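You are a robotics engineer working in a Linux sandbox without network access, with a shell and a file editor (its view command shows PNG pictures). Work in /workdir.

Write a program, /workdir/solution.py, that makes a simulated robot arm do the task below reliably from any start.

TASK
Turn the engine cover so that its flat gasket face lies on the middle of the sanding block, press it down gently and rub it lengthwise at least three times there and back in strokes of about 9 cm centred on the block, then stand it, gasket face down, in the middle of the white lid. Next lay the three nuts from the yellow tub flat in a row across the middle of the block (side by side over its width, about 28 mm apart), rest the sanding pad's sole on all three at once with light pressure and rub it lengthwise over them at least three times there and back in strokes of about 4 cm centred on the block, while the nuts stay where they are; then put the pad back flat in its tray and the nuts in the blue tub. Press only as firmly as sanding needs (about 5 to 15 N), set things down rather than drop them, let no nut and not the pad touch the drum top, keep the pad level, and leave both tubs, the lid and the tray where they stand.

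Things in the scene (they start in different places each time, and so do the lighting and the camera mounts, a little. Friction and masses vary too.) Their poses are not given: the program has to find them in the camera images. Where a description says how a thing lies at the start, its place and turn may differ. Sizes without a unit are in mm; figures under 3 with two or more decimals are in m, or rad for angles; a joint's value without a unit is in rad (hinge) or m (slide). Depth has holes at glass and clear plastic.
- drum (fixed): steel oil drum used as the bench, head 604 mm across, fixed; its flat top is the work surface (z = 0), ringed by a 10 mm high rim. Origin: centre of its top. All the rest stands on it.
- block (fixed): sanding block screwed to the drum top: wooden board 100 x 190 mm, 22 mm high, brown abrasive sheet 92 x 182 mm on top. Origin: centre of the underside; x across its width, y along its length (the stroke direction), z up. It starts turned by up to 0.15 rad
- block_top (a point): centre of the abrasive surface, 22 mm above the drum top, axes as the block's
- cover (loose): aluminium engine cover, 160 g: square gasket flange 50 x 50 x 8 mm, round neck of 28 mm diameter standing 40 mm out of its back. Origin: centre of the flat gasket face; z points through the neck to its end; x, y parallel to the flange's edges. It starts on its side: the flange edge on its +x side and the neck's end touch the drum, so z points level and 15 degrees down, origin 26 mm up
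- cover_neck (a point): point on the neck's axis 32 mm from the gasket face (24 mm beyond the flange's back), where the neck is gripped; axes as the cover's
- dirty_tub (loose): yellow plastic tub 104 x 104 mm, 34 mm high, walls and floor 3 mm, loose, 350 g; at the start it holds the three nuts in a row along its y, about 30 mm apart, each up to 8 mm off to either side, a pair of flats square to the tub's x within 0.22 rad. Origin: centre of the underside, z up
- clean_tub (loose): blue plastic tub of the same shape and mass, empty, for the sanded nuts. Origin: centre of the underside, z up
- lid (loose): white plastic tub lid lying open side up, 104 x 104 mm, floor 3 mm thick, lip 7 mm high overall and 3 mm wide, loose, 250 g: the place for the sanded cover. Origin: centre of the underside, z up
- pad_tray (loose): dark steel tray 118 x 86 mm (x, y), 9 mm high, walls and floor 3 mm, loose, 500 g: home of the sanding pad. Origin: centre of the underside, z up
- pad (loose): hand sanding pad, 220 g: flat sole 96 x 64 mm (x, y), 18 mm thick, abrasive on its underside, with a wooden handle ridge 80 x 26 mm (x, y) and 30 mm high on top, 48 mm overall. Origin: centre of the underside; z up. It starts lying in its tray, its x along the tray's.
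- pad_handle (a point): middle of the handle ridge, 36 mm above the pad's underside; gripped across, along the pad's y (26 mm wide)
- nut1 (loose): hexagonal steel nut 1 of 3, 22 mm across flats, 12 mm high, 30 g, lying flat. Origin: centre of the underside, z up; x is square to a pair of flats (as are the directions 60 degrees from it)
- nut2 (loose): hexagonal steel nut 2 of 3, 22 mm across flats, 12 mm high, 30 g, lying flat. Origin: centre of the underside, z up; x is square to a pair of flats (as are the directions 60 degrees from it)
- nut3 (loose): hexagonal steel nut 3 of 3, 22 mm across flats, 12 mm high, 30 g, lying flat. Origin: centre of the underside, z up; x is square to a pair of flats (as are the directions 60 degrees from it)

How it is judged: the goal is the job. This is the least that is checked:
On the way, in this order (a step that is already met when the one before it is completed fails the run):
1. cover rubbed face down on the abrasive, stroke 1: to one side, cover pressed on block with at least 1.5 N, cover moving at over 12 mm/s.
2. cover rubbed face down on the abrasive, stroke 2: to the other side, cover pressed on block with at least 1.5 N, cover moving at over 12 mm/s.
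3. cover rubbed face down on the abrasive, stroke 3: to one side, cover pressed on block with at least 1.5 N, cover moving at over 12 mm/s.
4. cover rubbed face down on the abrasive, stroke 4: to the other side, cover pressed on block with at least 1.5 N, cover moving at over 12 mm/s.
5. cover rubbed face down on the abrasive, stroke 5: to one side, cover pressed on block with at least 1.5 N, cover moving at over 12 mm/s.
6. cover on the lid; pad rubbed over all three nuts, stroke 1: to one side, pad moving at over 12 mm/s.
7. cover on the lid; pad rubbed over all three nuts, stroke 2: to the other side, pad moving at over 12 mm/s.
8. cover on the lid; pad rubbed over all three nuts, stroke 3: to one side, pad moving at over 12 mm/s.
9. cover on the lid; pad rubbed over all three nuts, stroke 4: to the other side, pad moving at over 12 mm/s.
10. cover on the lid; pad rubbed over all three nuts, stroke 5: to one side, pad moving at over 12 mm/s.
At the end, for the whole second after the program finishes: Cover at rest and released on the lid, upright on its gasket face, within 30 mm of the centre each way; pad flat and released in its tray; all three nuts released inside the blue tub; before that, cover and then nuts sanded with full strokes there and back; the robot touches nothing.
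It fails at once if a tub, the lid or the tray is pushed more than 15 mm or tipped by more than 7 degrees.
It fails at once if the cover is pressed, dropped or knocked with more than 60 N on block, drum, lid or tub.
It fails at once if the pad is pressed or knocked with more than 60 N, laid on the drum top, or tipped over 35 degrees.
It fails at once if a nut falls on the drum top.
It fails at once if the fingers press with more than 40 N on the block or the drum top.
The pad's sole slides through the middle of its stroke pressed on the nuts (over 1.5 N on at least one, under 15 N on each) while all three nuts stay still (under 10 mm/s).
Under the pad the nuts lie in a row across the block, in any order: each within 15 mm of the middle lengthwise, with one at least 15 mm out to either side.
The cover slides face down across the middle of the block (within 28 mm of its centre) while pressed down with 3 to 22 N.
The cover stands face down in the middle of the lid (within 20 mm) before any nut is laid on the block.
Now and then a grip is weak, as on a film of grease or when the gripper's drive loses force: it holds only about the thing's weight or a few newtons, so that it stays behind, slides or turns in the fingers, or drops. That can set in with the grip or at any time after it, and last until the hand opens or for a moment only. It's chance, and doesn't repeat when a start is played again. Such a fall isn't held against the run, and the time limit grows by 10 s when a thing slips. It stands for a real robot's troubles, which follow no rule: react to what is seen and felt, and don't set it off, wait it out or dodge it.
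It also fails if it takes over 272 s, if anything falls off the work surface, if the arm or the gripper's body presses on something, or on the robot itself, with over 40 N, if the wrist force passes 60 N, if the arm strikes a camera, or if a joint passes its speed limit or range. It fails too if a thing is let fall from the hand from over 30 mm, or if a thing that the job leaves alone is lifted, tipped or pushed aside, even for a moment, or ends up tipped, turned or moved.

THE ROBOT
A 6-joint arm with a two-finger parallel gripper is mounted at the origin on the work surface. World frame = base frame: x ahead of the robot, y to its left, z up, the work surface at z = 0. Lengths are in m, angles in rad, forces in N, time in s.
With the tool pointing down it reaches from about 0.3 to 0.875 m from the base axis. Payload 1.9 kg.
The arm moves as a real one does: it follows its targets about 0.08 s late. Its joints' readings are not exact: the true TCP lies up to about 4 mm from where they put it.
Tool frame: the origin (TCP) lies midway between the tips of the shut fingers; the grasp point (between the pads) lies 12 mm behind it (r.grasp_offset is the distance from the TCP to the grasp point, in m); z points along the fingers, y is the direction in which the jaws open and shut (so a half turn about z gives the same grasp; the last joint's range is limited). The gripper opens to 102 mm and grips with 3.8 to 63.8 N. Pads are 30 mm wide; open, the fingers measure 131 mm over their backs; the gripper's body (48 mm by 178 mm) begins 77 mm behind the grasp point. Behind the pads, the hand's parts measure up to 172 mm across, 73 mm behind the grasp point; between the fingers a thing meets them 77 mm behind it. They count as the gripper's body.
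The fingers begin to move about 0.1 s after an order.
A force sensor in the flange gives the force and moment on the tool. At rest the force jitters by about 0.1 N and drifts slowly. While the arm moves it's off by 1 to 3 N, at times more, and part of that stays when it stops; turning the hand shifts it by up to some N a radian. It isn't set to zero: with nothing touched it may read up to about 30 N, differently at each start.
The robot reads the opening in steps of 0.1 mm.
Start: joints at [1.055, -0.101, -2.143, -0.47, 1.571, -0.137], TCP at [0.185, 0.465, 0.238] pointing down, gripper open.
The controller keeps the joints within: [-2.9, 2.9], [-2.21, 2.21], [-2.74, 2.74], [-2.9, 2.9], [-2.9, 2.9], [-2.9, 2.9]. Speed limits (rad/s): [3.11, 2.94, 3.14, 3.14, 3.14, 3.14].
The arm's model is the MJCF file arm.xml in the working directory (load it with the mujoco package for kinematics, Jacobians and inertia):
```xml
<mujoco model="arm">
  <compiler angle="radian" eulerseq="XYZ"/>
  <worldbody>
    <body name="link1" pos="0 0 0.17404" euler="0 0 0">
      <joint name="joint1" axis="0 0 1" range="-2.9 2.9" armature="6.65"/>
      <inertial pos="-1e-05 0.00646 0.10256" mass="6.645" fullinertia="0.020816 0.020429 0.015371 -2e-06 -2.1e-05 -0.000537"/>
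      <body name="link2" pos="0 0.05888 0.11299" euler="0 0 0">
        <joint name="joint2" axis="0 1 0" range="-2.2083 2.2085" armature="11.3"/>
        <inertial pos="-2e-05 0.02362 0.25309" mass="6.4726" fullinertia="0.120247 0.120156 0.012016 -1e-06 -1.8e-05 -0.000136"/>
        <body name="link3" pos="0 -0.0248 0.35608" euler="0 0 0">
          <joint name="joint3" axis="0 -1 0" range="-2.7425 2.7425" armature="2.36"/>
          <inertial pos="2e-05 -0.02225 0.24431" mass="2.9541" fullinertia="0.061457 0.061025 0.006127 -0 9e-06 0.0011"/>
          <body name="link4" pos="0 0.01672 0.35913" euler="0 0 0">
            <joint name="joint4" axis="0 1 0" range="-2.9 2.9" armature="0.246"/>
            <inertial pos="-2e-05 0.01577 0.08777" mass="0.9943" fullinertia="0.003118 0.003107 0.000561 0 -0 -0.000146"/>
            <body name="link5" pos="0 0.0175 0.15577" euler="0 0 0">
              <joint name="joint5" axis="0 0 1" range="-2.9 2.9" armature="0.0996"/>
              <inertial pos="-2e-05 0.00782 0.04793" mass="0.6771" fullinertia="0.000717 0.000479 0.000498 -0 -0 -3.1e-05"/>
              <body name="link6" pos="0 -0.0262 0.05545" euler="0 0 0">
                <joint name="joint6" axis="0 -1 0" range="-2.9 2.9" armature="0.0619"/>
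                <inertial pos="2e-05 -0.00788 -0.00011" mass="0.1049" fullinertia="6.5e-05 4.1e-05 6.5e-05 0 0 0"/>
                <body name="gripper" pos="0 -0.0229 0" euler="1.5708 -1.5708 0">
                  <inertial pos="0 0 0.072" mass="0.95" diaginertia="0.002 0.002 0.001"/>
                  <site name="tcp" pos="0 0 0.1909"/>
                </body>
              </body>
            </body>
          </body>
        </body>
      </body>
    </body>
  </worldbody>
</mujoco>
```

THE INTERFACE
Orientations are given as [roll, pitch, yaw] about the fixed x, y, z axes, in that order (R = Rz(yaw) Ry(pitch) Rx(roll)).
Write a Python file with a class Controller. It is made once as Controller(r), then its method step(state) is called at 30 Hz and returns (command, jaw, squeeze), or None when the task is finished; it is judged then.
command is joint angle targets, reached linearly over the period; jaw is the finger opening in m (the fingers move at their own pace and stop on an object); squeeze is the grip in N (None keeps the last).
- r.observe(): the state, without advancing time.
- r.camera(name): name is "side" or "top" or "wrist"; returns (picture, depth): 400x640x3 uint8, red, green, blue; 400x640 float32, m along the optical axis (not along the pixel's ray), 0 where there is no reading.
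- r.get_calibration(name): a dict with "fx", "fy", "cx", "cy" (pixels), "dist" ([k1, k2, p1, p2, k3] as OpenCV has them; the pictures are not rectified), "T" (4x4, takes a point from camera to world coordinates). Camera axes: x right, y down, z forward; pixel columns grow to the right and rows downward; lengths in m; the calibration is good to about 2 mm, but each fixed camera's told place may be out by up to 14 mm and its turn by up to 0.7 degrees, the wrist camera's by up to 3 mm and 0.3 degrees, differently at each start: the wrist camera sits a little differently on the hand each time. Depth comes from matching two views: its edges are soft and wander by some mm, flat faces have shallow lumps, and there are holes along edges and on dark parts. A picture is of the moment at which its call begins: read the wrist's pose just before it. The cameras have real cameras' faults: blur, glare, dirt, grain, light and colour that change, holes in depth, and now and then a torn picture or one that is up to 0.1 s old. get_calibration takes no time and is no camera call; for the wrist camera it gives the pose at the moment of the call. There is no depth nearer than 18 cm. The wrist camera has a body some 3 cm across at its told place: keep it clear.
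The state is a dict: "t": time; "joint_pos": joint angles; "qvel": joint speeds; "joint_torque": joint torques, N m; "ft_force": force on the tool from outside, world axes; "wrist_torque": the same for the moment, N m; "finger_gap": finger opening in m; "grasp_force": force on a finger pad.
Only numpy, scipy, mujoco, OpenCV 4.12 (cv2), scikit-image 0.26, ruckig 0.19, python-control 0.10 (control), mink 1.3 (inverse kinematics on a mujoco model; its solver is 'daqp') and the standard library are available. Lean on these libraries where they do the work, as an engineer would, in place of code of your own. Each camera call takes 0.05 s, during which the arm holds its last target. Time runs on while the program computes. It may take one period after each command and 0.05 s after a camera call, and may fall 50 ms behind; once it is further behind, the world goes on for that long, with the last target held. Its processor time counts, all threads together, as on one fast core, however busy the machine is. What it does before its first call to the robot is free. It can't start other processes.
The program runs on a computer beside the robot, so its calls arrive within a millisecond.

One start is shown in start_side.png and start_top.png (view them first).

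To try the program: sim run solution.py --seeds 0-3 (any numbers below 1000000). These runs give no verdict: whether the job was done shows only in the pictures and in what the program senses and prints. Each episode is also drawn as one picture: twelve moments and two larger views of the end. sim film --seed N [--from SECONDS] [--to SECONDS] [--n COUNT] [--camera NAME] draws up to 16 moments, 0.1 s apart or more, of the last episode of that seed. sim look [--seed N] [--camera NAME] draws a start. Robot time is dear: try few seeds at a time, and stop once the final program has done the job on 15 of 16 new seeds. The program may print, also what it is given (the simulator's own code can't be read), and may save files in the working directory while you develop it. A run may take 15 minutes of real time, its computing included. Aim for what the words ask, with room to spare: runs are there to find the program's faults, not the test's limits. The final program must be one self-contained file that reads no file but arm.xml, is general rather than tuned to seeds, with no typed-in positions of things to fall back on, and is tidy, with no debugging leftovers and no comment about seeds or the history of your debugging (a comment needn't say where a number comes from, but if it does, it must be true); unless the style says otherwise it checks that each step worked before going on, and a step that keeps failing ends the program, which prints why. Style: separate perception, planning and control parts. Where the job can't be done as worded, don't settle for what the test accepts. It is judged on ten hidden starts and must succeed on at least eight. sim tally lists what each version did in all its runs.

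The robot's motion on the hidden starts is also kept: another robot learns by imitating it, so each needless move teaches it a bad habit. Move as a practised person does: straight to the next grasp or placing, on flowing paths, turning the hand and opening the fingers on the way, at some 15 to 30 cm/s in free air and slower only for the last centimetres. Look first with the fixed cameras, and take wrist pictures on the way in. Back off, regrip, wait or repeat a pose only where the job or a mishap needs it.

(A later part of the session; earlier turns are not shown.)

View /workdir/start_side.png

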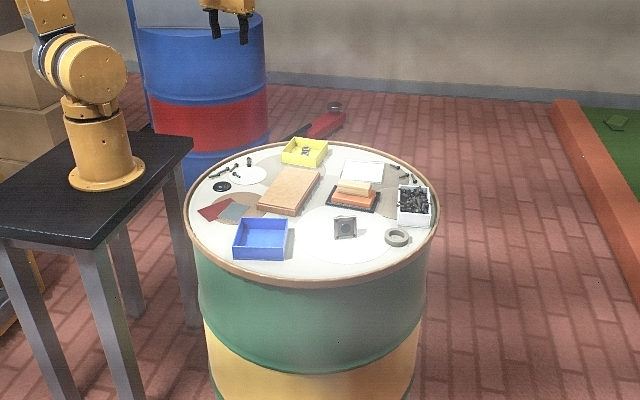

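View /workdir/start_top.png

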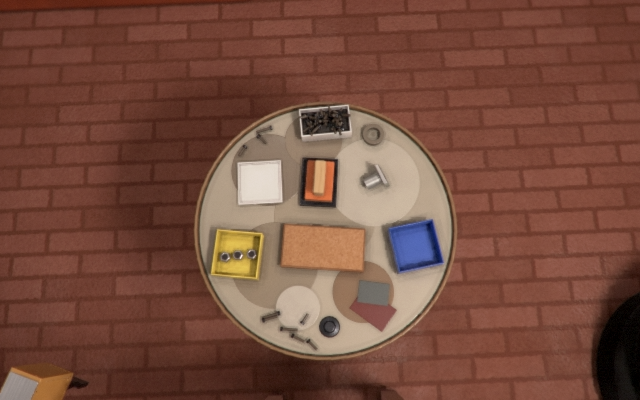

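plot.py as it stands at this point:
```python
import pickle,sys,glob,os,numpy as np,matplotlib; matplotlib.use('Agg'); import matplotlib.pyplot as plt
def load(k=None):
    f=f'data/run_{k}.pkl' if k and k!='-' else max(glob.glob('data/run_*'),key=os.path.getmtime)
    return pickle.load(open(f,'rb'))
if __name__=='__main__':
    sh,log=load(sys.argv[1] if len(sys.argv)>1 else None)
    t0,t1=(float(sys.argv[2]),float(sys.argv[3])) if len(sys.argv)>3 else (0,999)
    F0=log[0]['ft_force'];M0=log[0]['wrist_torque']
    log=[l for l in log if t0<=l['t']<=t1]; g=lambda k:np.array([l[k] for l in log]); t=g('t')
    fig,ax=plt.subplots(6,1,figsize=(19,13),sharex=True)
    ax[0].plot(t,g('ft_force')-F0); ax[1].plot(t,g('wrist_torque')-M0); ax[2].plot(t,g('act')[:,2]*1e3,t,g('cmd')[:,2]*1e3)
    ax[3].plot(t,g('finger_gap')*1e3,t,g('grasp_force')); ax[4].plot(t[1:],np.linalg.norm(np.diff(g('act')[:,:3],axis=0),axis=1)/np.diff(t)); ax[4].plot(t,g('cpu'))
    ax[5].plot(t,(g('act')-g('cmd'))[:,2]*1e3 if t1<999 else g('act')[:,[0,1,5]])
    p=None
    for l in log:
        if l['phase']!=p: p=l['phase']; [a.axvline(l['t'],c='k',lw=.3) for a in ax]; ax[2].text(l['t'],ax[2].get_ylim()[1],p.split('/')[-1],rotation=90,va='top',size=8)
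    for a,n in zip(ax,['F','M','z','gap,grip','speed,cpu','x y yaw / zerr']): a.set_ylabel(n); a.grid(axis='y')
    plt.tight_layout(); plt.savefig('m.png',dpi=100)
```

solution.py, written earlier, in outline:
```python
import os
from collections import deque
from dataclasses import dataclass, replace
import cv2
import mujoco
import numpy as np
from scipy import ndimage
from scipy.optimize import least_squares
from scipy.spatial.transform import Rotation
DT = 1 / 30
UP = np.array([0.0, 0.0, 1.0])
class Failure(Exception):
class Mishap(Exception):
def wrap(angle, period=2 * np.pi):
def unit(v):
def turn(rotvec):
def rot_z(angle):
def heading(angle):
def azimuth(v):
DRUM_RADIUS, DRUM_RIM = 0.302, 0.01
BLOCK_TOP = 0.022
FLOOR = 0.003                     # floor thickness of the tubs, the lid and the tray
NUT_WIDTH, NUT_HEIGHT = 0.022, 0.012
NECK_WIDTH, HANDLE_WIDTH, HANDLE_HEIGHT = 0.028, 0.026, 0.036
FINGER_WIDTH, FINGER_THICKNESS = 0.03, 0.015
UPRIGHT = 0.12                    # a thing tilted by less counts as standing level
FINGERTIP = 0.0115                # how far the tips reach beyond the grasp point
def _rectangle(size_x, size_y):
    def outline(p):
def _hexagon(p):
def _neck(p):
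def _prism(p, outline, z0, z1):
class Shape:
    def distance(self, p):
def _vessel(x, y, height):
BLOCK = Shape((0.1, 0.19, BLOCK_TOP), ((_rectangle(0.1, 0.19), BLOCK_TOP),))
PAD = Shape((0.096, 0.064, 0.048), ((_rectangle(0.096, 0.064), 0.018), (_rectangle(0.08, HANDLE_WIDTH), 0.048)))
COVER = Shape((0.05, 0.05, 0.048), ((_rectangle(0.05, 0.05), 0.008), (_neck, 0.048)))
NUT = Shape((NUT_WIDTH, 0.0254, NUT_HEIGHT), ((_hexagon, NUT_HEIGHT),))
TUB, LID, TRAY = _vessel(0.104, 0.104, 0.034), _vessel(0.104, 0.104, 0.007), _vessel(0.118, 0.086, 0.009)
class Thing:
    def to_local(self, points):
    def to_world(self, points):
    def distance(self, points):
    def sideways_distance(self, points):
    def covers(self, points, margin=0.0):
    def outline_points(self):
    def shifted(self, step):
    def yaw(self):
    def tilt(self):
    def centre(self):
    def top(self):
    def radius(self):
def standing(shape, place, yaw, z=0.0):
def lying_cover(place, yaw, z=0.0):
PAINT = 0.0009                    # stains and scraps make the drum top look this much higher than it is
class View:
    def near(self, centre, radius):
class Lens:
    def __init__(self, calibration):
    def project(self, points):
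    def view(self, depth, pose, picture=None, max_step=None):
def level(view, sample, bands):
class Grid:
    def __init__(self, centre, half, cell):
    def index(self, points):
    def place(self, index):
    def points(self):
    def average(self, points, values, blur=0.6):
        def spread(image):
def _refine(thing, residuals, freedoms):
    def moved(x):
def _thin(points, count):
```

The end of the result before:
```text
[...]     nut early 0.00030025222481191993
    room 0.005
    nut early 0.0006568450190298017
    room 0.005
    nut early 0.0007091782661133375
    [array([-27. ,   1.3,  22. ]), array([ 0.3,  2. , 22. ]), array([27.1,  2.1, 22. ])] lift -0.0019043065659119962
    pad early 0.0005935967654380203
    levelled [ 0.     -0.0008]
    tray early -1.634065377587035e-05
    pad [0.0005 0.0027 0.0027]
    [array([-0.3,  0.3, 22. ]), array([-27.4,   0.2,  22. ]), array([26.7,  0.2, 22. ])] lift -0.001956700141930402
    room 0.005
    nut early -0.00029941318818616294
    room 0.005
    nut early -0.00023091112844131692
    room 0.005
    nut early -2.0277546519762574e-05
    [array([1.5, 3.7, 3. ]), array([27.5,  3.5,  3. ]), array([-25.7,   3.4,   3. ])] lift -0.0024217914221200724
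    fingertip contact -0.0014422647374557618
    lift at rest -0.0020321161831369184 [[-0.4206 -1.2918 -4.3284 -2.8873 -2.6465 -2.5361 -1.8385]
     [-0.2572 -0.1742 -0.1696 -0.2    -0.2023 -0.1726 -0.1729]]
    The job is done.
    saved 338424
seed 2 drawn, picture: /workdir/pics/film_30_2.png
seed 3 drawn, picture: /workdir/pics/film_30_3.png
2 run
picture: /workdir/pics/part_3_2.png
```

```bash
cd /workdir; wc -l src/*.py; grep -n "^class \|^def \|    def " src/b_perc.py | head -80; python plot.py 326325 3 10; cp m.png m2.png; python plot.py 338424 0 70
```

View /workdir/m2.png

View /workdir/m.png

View /workdir/pics/part_3_2.png

```text
  182 src/a_head.py
  558 src/b_perc.py
  328 src/c_plan.py
  293 src/d_ctrl.py
  392 src/e_job.py
   36 src/harness.py
 1789 total
9:class View:
16:    def near(self, centre, radius):
21:class Lens:
24:    def __init__(self, calibration):
31:    def project(self, points):
35:    def view(self, depth, pose, picture=None, max_step=None):
48:def level(view, sample, bands):
65:class Grid:
68:    def __init__(self, centre, half, cell):
72:    def index(self, points):
75:    def place(self, index):
78:    def points(self):
82:    def average(self, points, values, blur=0.6):
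88:        def spread(image):
93:def _refine(thing, residuals, freedoms):
97:    def moved(x):
107:def _thin(points, count):
111:def fit_surface(thing, view, noise, others=(), free=False):
127:def fit_outline(thing, view, noise, others=(), reach=0.009):
148:    def residuals(t):
155:def fit(thing, view, noise, others=()):
160:class Finder:
164:    def __init__(self, build, yaws):
180:    def misfits(self, height):
189:    def contrasts(self, image):
200:    def best(self, costs, grid, allowed):
206:class Survey:
209:    def __init__(self):
217:    def drum_centre(view):
225:    def __call__(self, view):
236:        def footprint(thing, margin):
239:        def take(name, finder, costs, limit):
276:    def find_lid(self, scene, view):
293:class Scene:
298:    def __init__(self, centre, grid, height, clutter, things, lid_is_plain):
307:    def all(self, but=None):
310:    def remove(self, thing):
314:    def is_fresh(self, thing):
317:    def stands_in(self, name, vessel, tolerance):
322:    def missing(self):
327:    def clutter_height(self, points, margin):
333:    def skyline(self, points, margin, but=None):
344:    def support(self, points):
351:    def level(self, view):
356:    def register(self, view):
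370:    def in_sight(self, thing, view):
377:    def refine(self, name, view):
390:    def settle(loose, resting):
395:    def strays(self, view, centre, radius):
403:    def spot_nuts(self, view, centre, radius):
424:    def find_nuts(self, view, centre, radius):
431:    def heaps(self, view):
443:    def identify(self, shape, points, view):
477:    def take_stock(self, view):
506:def picture_shift(before, after, pixel):
508:    def edges(picture, half_rows, half_columns):
519:class WristCamera:
522:    def __init__(self, calibration):
526:    def calibrate(self, depth, pose, tip, rot, gap):
528:        def pixel(point):
545:    def corrected(self, pose):
551:    def pixel(self, point, pose):
555:    def view(self, depth, pose):
```

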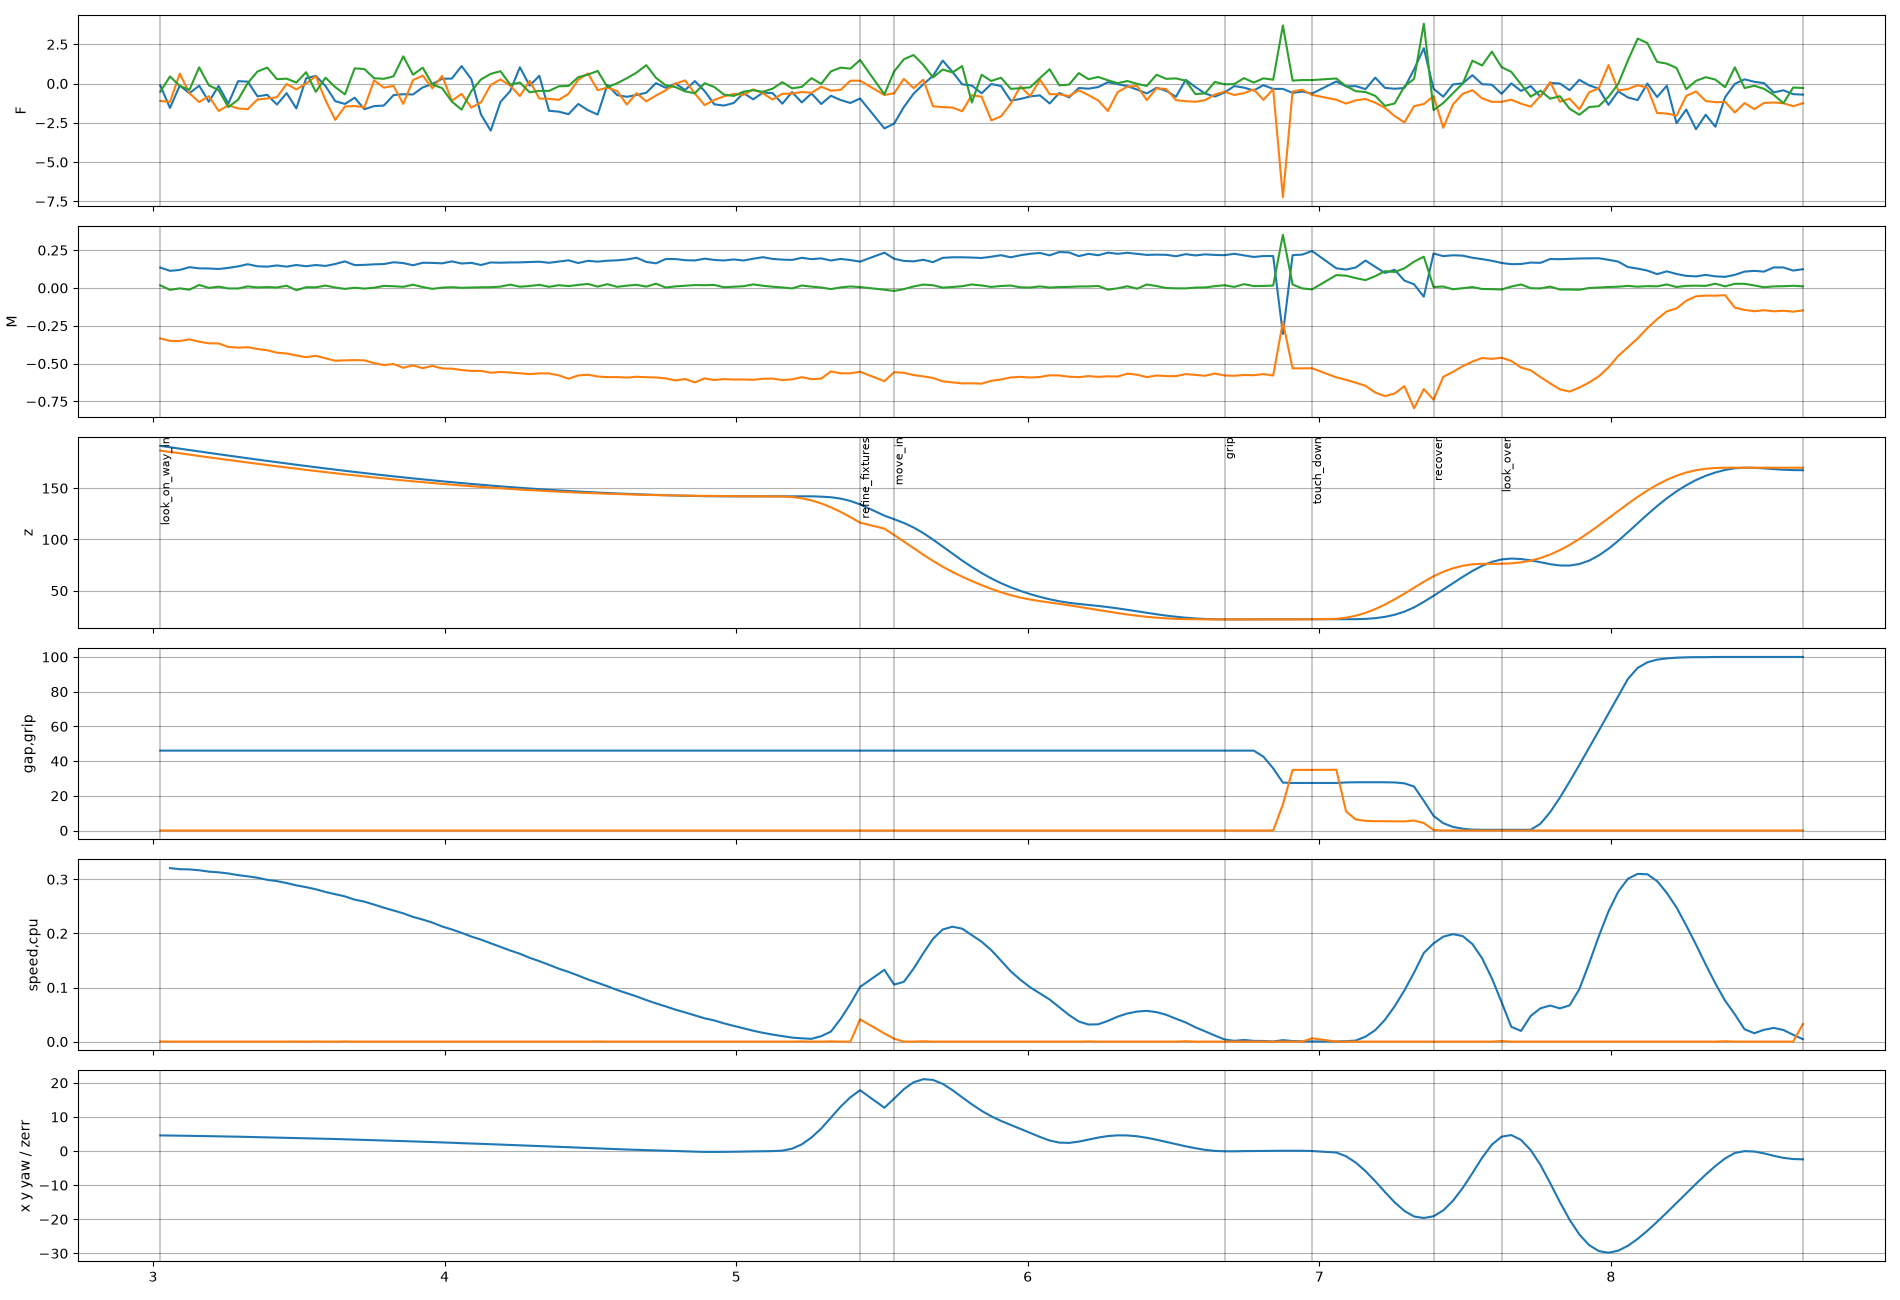

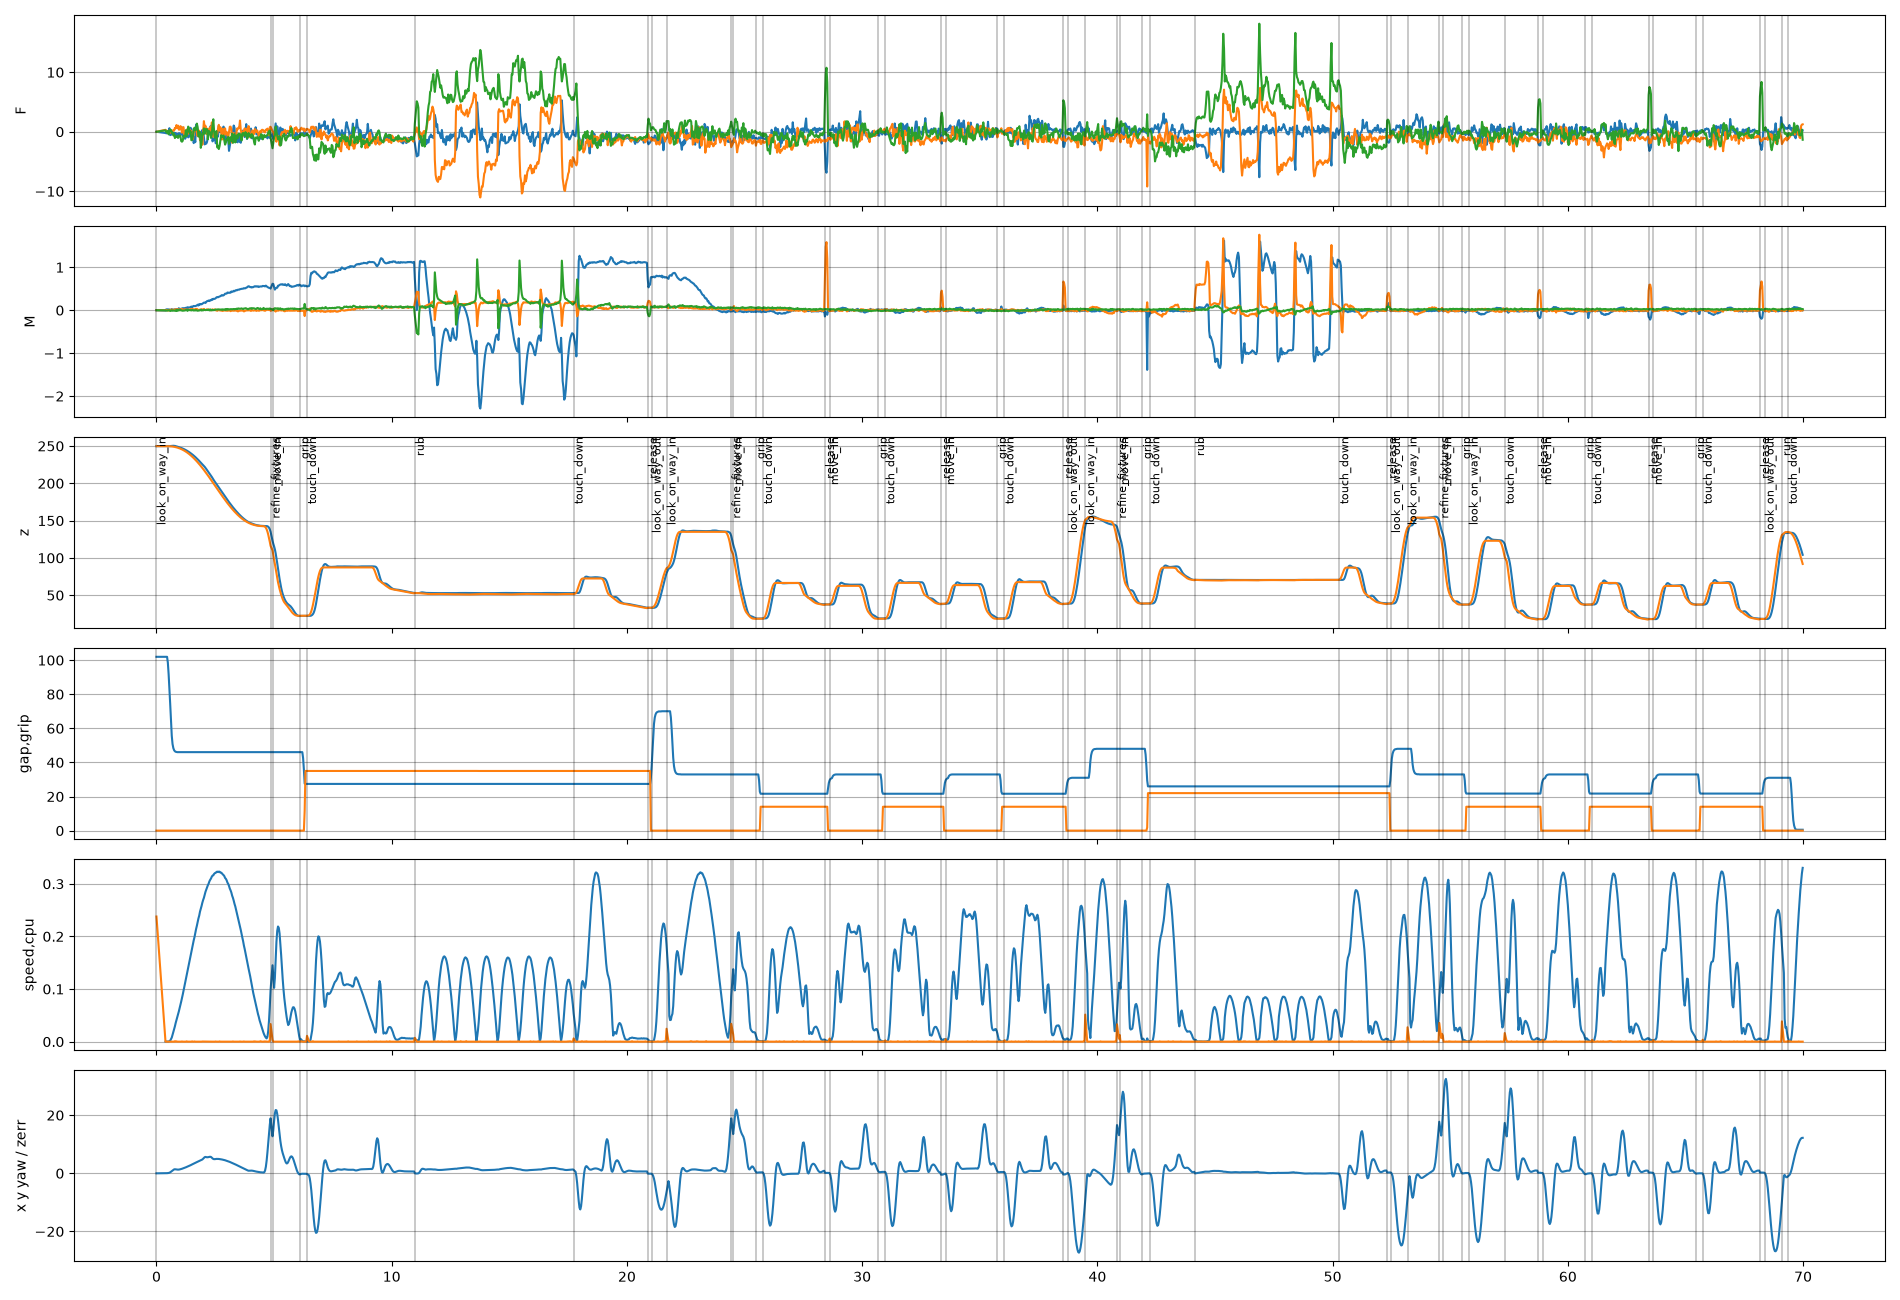

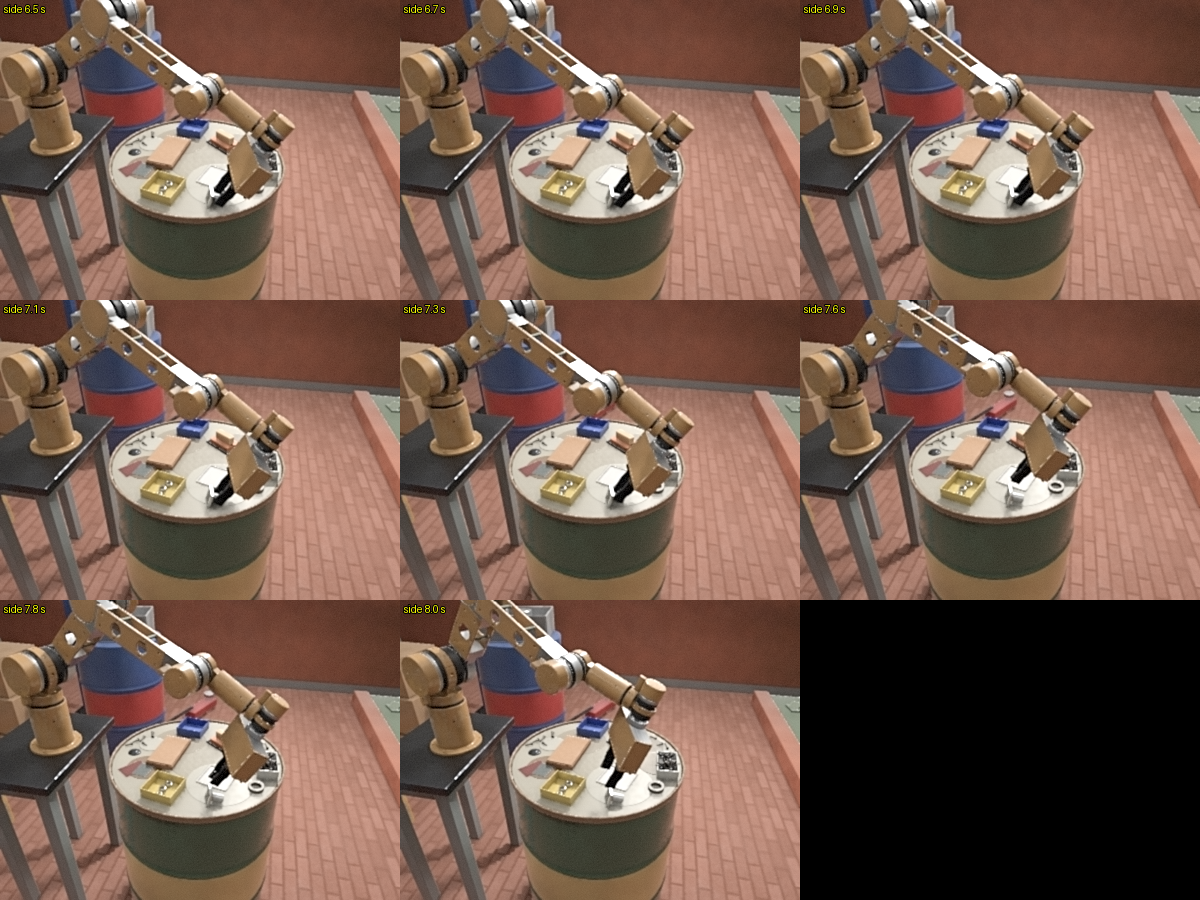

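```bash
cd /workdir; python - <<'E'
from plot import *
from solution import *
np.set_printoptions(precision=2,suppress=True,linewidth=190)
sh,log=load('338424'); arm=Arm()
z=[l for l in log if l['t']<43.9][-1]
for i,l in enumerate(log):
    if 45.8<l['t']<47.3:
        u=arm.inverse(log[i-3]['cmd'],l['joint_pos'])
        print('%.2f'%l['t'],l['cmd'][:3]*1e3,l['act'][:5]*1e3,l['ft_force']-z['ft_force'],l['wrist_torque']-z['wrist_torque'],(u-l['joint_pos'])*1e3)
E
python plot.py 338424 10 19
```

View /workdir/m.png

```text
45.82 [480.68 -20.39  70.12] [480.87 -14.21  70.51   3.57  -0.03] [0.32 2.91 8.09] [ 0.87 -0.06  0.04] [-3.94  0.27  1.22  2.98 -4.05 -2.2 ]
45.85 [480.69 -20.78  70.1 ] [480.89 -16.02  70.5    3.19   0.01] [0.55 2.9  8.08] [ 0.91 -0.07  0.06] [-3.44  0.4   1.13  2.61 -3.65 -1.99]
45.88 [480.7  -20.82  70.1 ] [480.95 -17.49  70.51   2.92  -0.04] [-0.06  2.59  9.31] [ 1.   -0.04  0.04] [-2.9   0.49  0.94  2.28 -3.37 -1.81]
45.92 [480.69 -20.63  70.1 ] [481.01 -18.52  70.48   2.94  -0.06] [-0.29  3.74  9.4 ] [1.18 0.   0.04] [-2.37  0.46  0.73  1.94 -3.35 -1.63]
45.95 [480.68 -20.05  70.11] [481.05 -19.13  70.47   2.98  -0.11] [ 0.06  4.6  10.69] [1.3  0.05 0.06] [-1.92  0.47  0.47  1.52 -3.36 -1.48]
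45.98 [480.65 -19.1   70.13] [481.1  -19.36  70.48   2.99  -0.16] [ 0.07  4.46 10.58] [1.36 0.09 0.04] [-1.57  0.44  0.28  1.27 -3.36 -1.23]
46.02 [480.62 -17.79  70.14] [481.09 -19.35  70.48   2.93  -0.14] [-0.28  3.95 10.72] [1.25 0.12 0.05] [-1.21  0.43  0.25  1.25 -3.3  -0.84]
46.05 [480.57 -16.15  70.16] [481.09 -19.27  70.49   2.38  -0.07] [-0.29  1.33 11.34] [0.67 0.11 0.07] [-0.46  0.31  0.12  1.27 -2.74 -0.08]
46.08 [480.52 -14.21  70.19] [481.07 -19.15  70.51   0.7    0.15] [-0.39 -1.17 11.65] [ 0.04 -0.02  0.07] [ 0.45  0.16 -0.11  1.28 -1.05  0.  ]
46.12 [480.46 -12.01  70.21] [481.06 -18.87  70.58  -1.92   0.36] [-0.44 -5.17 11.32] [-0.92 -0.09  0.  ] [ 1.32 -0.03 -0.39  1.46  1.57  0.06]
46.15 [480.4   -9.6   70.23] [481.06 -18.19  70.61  -4.12   0.56] [-0.25 -6.79 10.74] [-1.21 -0.08 -0.04] [ 2.23 -0.31 -0.69  1.63  3.77 -0.  ]
46.18 [480.33  -7.01  70.23] [481.1  -16.62  70.62  -4.22   0.58] [ 0.28 -5.54  9.87] [-1.08 -0.06 -0.04] [ 2.91 -0.58 -1.01  1.58  3.89  0.27]
46.22 [480.26  -4.3   70.22] [481.15 -14.63  70.61  -4.11   0.58] [ 0.43 -4.79  8.05] [-0.87 -0.07 -0.04] [ 3.35 -0.84 -1.35  1.46  3.79  0.43]
46.25 [480.18  -1.53  70.19] [481.18 -12.19  70.6   -3.6    0.54] [-0.43 -4.07  7.65] [-0.75 -0.1  -0.04] [ 3.53 -1.04 -1.58  1.36  3.29  0.63]
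46.28 [480.11   1.26  70.19] [481.14  -9.62  70.57  -3.58   0.61] [ 0.22 -5.5   9.15] [-0.97 -0.12 -0.04] [ 3.56 -1.14 -1.69  1.27  3.29  0.79]
46.32 [480.04   4.01  70.18] [481.1   -6.9   70.55  -3.59   0.66] [-0.03 -4.91  8.44] [-1.   -0.11 -0.05] [ 3.52 -1.13 -1.86  0.92  3.33  0.96]
46.35 [479.96   6.66  70.17] [481.04  -4.08  70.54  -3.57   0.6 ] [ 0.01 -4.36  8.54] [-0.97 -0.13 -0.05] [ 3.42 -1.04 -1.95  0.62  3.34  1.1 ]
46.38 [479.9    9.16  70.16] [480.95  -1.22  70.52  -3.59   0.51] [ 0.54 -3.8   8.66] [-0.98 -0.13 -0.03] [ 3.28 -1.03 -1.94  0.52  3.39  1.24]
46.42 [479.84  11.48  70.15] [480.87   1.6   70.5   -3.64   0.37] [ 0.68 -5.31  8.89] [-1.   -0.13 -0.03] [ 3.11 -1.   -1.89  0.51  3.44  1.36]
46.45 [479.78  13.55  70.14] [480.8    4.36  70.49  -3.65   0.17] [ 0.02 -5.39  8.39] [-0.99 -0.11 -0.03] [ 2.89 -0.96 -1.87  0.46  3.47  1.44]
46.48 [479.73  15.34  70.12] [480.7    6.98  70.47  -3.66   0.05] [ 0.83 -4.42  8.11] [-0.98 -0.09 -0.01] [ 2.65 -0.89 -1.81  0.37  3.51  1.51]
46.52 [479.69  16.82  70.1 ] [480.6    9.43  70.45  -3.66  -0.06] [-0.34 -5.11  7.29] [-0.96 -0.09 -0.02] [ 2.39 -0.82 -1.74  0.26  3.53  1.55]
46.55 [479.66  17.96  70.07] [480.5   11.65  70.43  -3.66  -0.14] [ 0.22 -4.65  7.11] [-0.95 -0.09 -0.01] [ 2.1  -0.72 -1.65  0.14  3.55  1.54]
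46.58 [479.64  18.72  70.04] [480.43  13.59  70.43  -3.65  -0.25] [ 0.08 -4.78  7.02] [-0.92 -0.07 -0.02] [ 1.78 -0.59 -1.58  0.06  3.55  1.52]
46.62 [479.63  19.11  70.02] [480.35  15.28  70.42  -3.45  -0.35] [ 0.15 -4.18  7.81] [-0.94 -0.09 -0.01] [ 1.45 -0.45 -1.49 -0.04  3.36  1.44]
46.65 [479.63  19.16  70.  ] [480.27  16.68  70.41  -3.01  -0.53] [-0.07 -4.64  7.95] [-0.94 -0.08 -0.01] [ 1.13 -0.26 -1.33 -0.07  2.91  1.34]
46.68 [479.64  18.97  69.97] [480.2   17.69  70.41  -2.67  -0.7 ] [ 0.53 -4.43  7.25] [-0.97 -0.09 -0.  ] [ 0.8  -0.09 -1.15 -0.04  2.57  1.25]
46.72 [479.65  18.39  69.96] [480.17  18.3   70.41  -2.43  -0.9 ] [ 0.65 -4.5   8.34] [-1.   -0.07  0.01] [ 0.47  0.03 -1.03  0.02  2.33  1.06]
46.75 [479.68  17.43  69.95] [480.13  18.52  70.41  -2.24  -1.05] [ 0.5  -4.24  8.5 ] [-1.   -0.1   0.01] [ 0.21  0.15 -0.92  0.04  2.14  0.85]
46.78 [479.71  16.12  69.93] [480.13  18.51  70.42  -2.16  -1.15] [ 1.01 -4.2   8.  ] [-0.95 -0.14  0.02] [-0.13  0.23 -0.84  0.13  2.05  0.44]
46.82 [479.76  14.48  69.93] [480.15  18.44  70.43  -1.42  -1.28] [-0.02 -2.81  9.63] [-0.58  0.1  -0.  ] [-0.84  0.3  -0.81  0.15  1.3  -0.29]
46.85 [479.81  12.55  70.  ] [480.2   18.3   70.45   0.39  -1.58] [-3.96  0.89 15.37] [ 0.23  1.04 -0.09] [-1.67  0.38 -0.73  0.26 -0.53 -0.54]
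46.88 [479.87  10.35  70.15] [480.29  18.09  70.47   3.27  -2.07] [-7.57  6.09 21.3 ] [ 1.34  1.77 -0.09] [-2.58  0.45 -0.6   0.5  -3.44 -0.98]
46.92 [479.93   7.93  70.23] [480.47  17.44  70.54   5.63  -2.73] [-1.8   7.95 16.38] [ 1.62  0.63 -0.06] [-3.52  0.38 -0.6   0.97 -5.86 -1.  ]
46.95 [480.     5.35  70.27] [480.56  15.87  70.56   5.77  -2.86] [ 0.07  6.33 13.1 ] [ 1.42  0.13 -0.04] [-4.23  0.11 -0.61  1.31 -6.03 -1.05]
46.98 [480.07   2.64  70.3 ] [480.6   13.86  70.56   5.68  -2.85] [-0.05  5.6  11.38] [ 1.18  0.12 -0.04] [-4.65 -0.35 -0.53  1.82 -5.95 -1.27]
47.02 [480.15  -0.13  70.28] [480.64  11.39  70.56   5.13  -2.78] [-0.05  4.39  8.46] [ 0.94  0.08 -0.02] [-4.81 -0.59 -0.45  2.11 -5.4  -1.43]
47.05 [480.22  -2.92  70.29] [480.64   8.66  70.54   4.55  -2.62] [1.04 4.28 9.79] [ 0.99  0.09 -0.04] [-4.76 -0.67 -0.33  2.19 -4.82 -1.62]
47.08 [480.29  -5.67  70.31] [480.68   5.91  70.54   4.58  -2.6 ] [ 0.58  3.83 10.95] [ 1.12  0.08 -0.03] [-4.64 -0.73 -0.06  2.67 -4.88 -1.76]
47.12 [480.36  -8.32  70.32] [480.7    3.09  70.53   4.62  -2.58] [ 0.19  4.41 10.77] [ 1.22  0.08 -0.02] [-4.5  -0.6   0.21  2.87 -4.96 -1.92]
47.15 [480.43 -10.83  70.34] [480.71   0.28  70.52   4.68  -2.55] [ 0.96  4.92 11.28] [ 1.33  0.09 -0.02] [-4.37 -0.52  0.53  3.16 -5.05 -2.04]
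47.18 [480.49 -13.14  70.38] [480.72  -2.5   70.51   4.82  -2.45] [ 1.21  4.76 12.37] [ 1.34  0.08 -0.02] [-4.23 -0.45  0.76  3.27 -5.2  -2.13]
47.22 [480.55 -15.21  70.41] [480.73  -5.23  70.5    4.83  -2.25] [ 0.27  5.55 11.71] [ 1.3   0.07 -0.01] [-4.04 -0.37  0.89  3.18 -5.2  -2.18]
47.25 [480.59 -17.01  70.43] [480.75  -7.84  70.5    4.82  -2.03] [ 0.21  4.53 11.55] [ 1.25  0.05 -0.01] [-3.81 -0.32  0.95  3.07 -5.19 -2.21]
47.28 [480.63 -18.48  70.44] [480.76 -10.27  70.49   4.85  -1.78] [0.12 4.14 9.86] [ 1.18  0.01 -0.01] [-3.54 -0.29  1.04  2.94 -5.2  -2.2 ]
```

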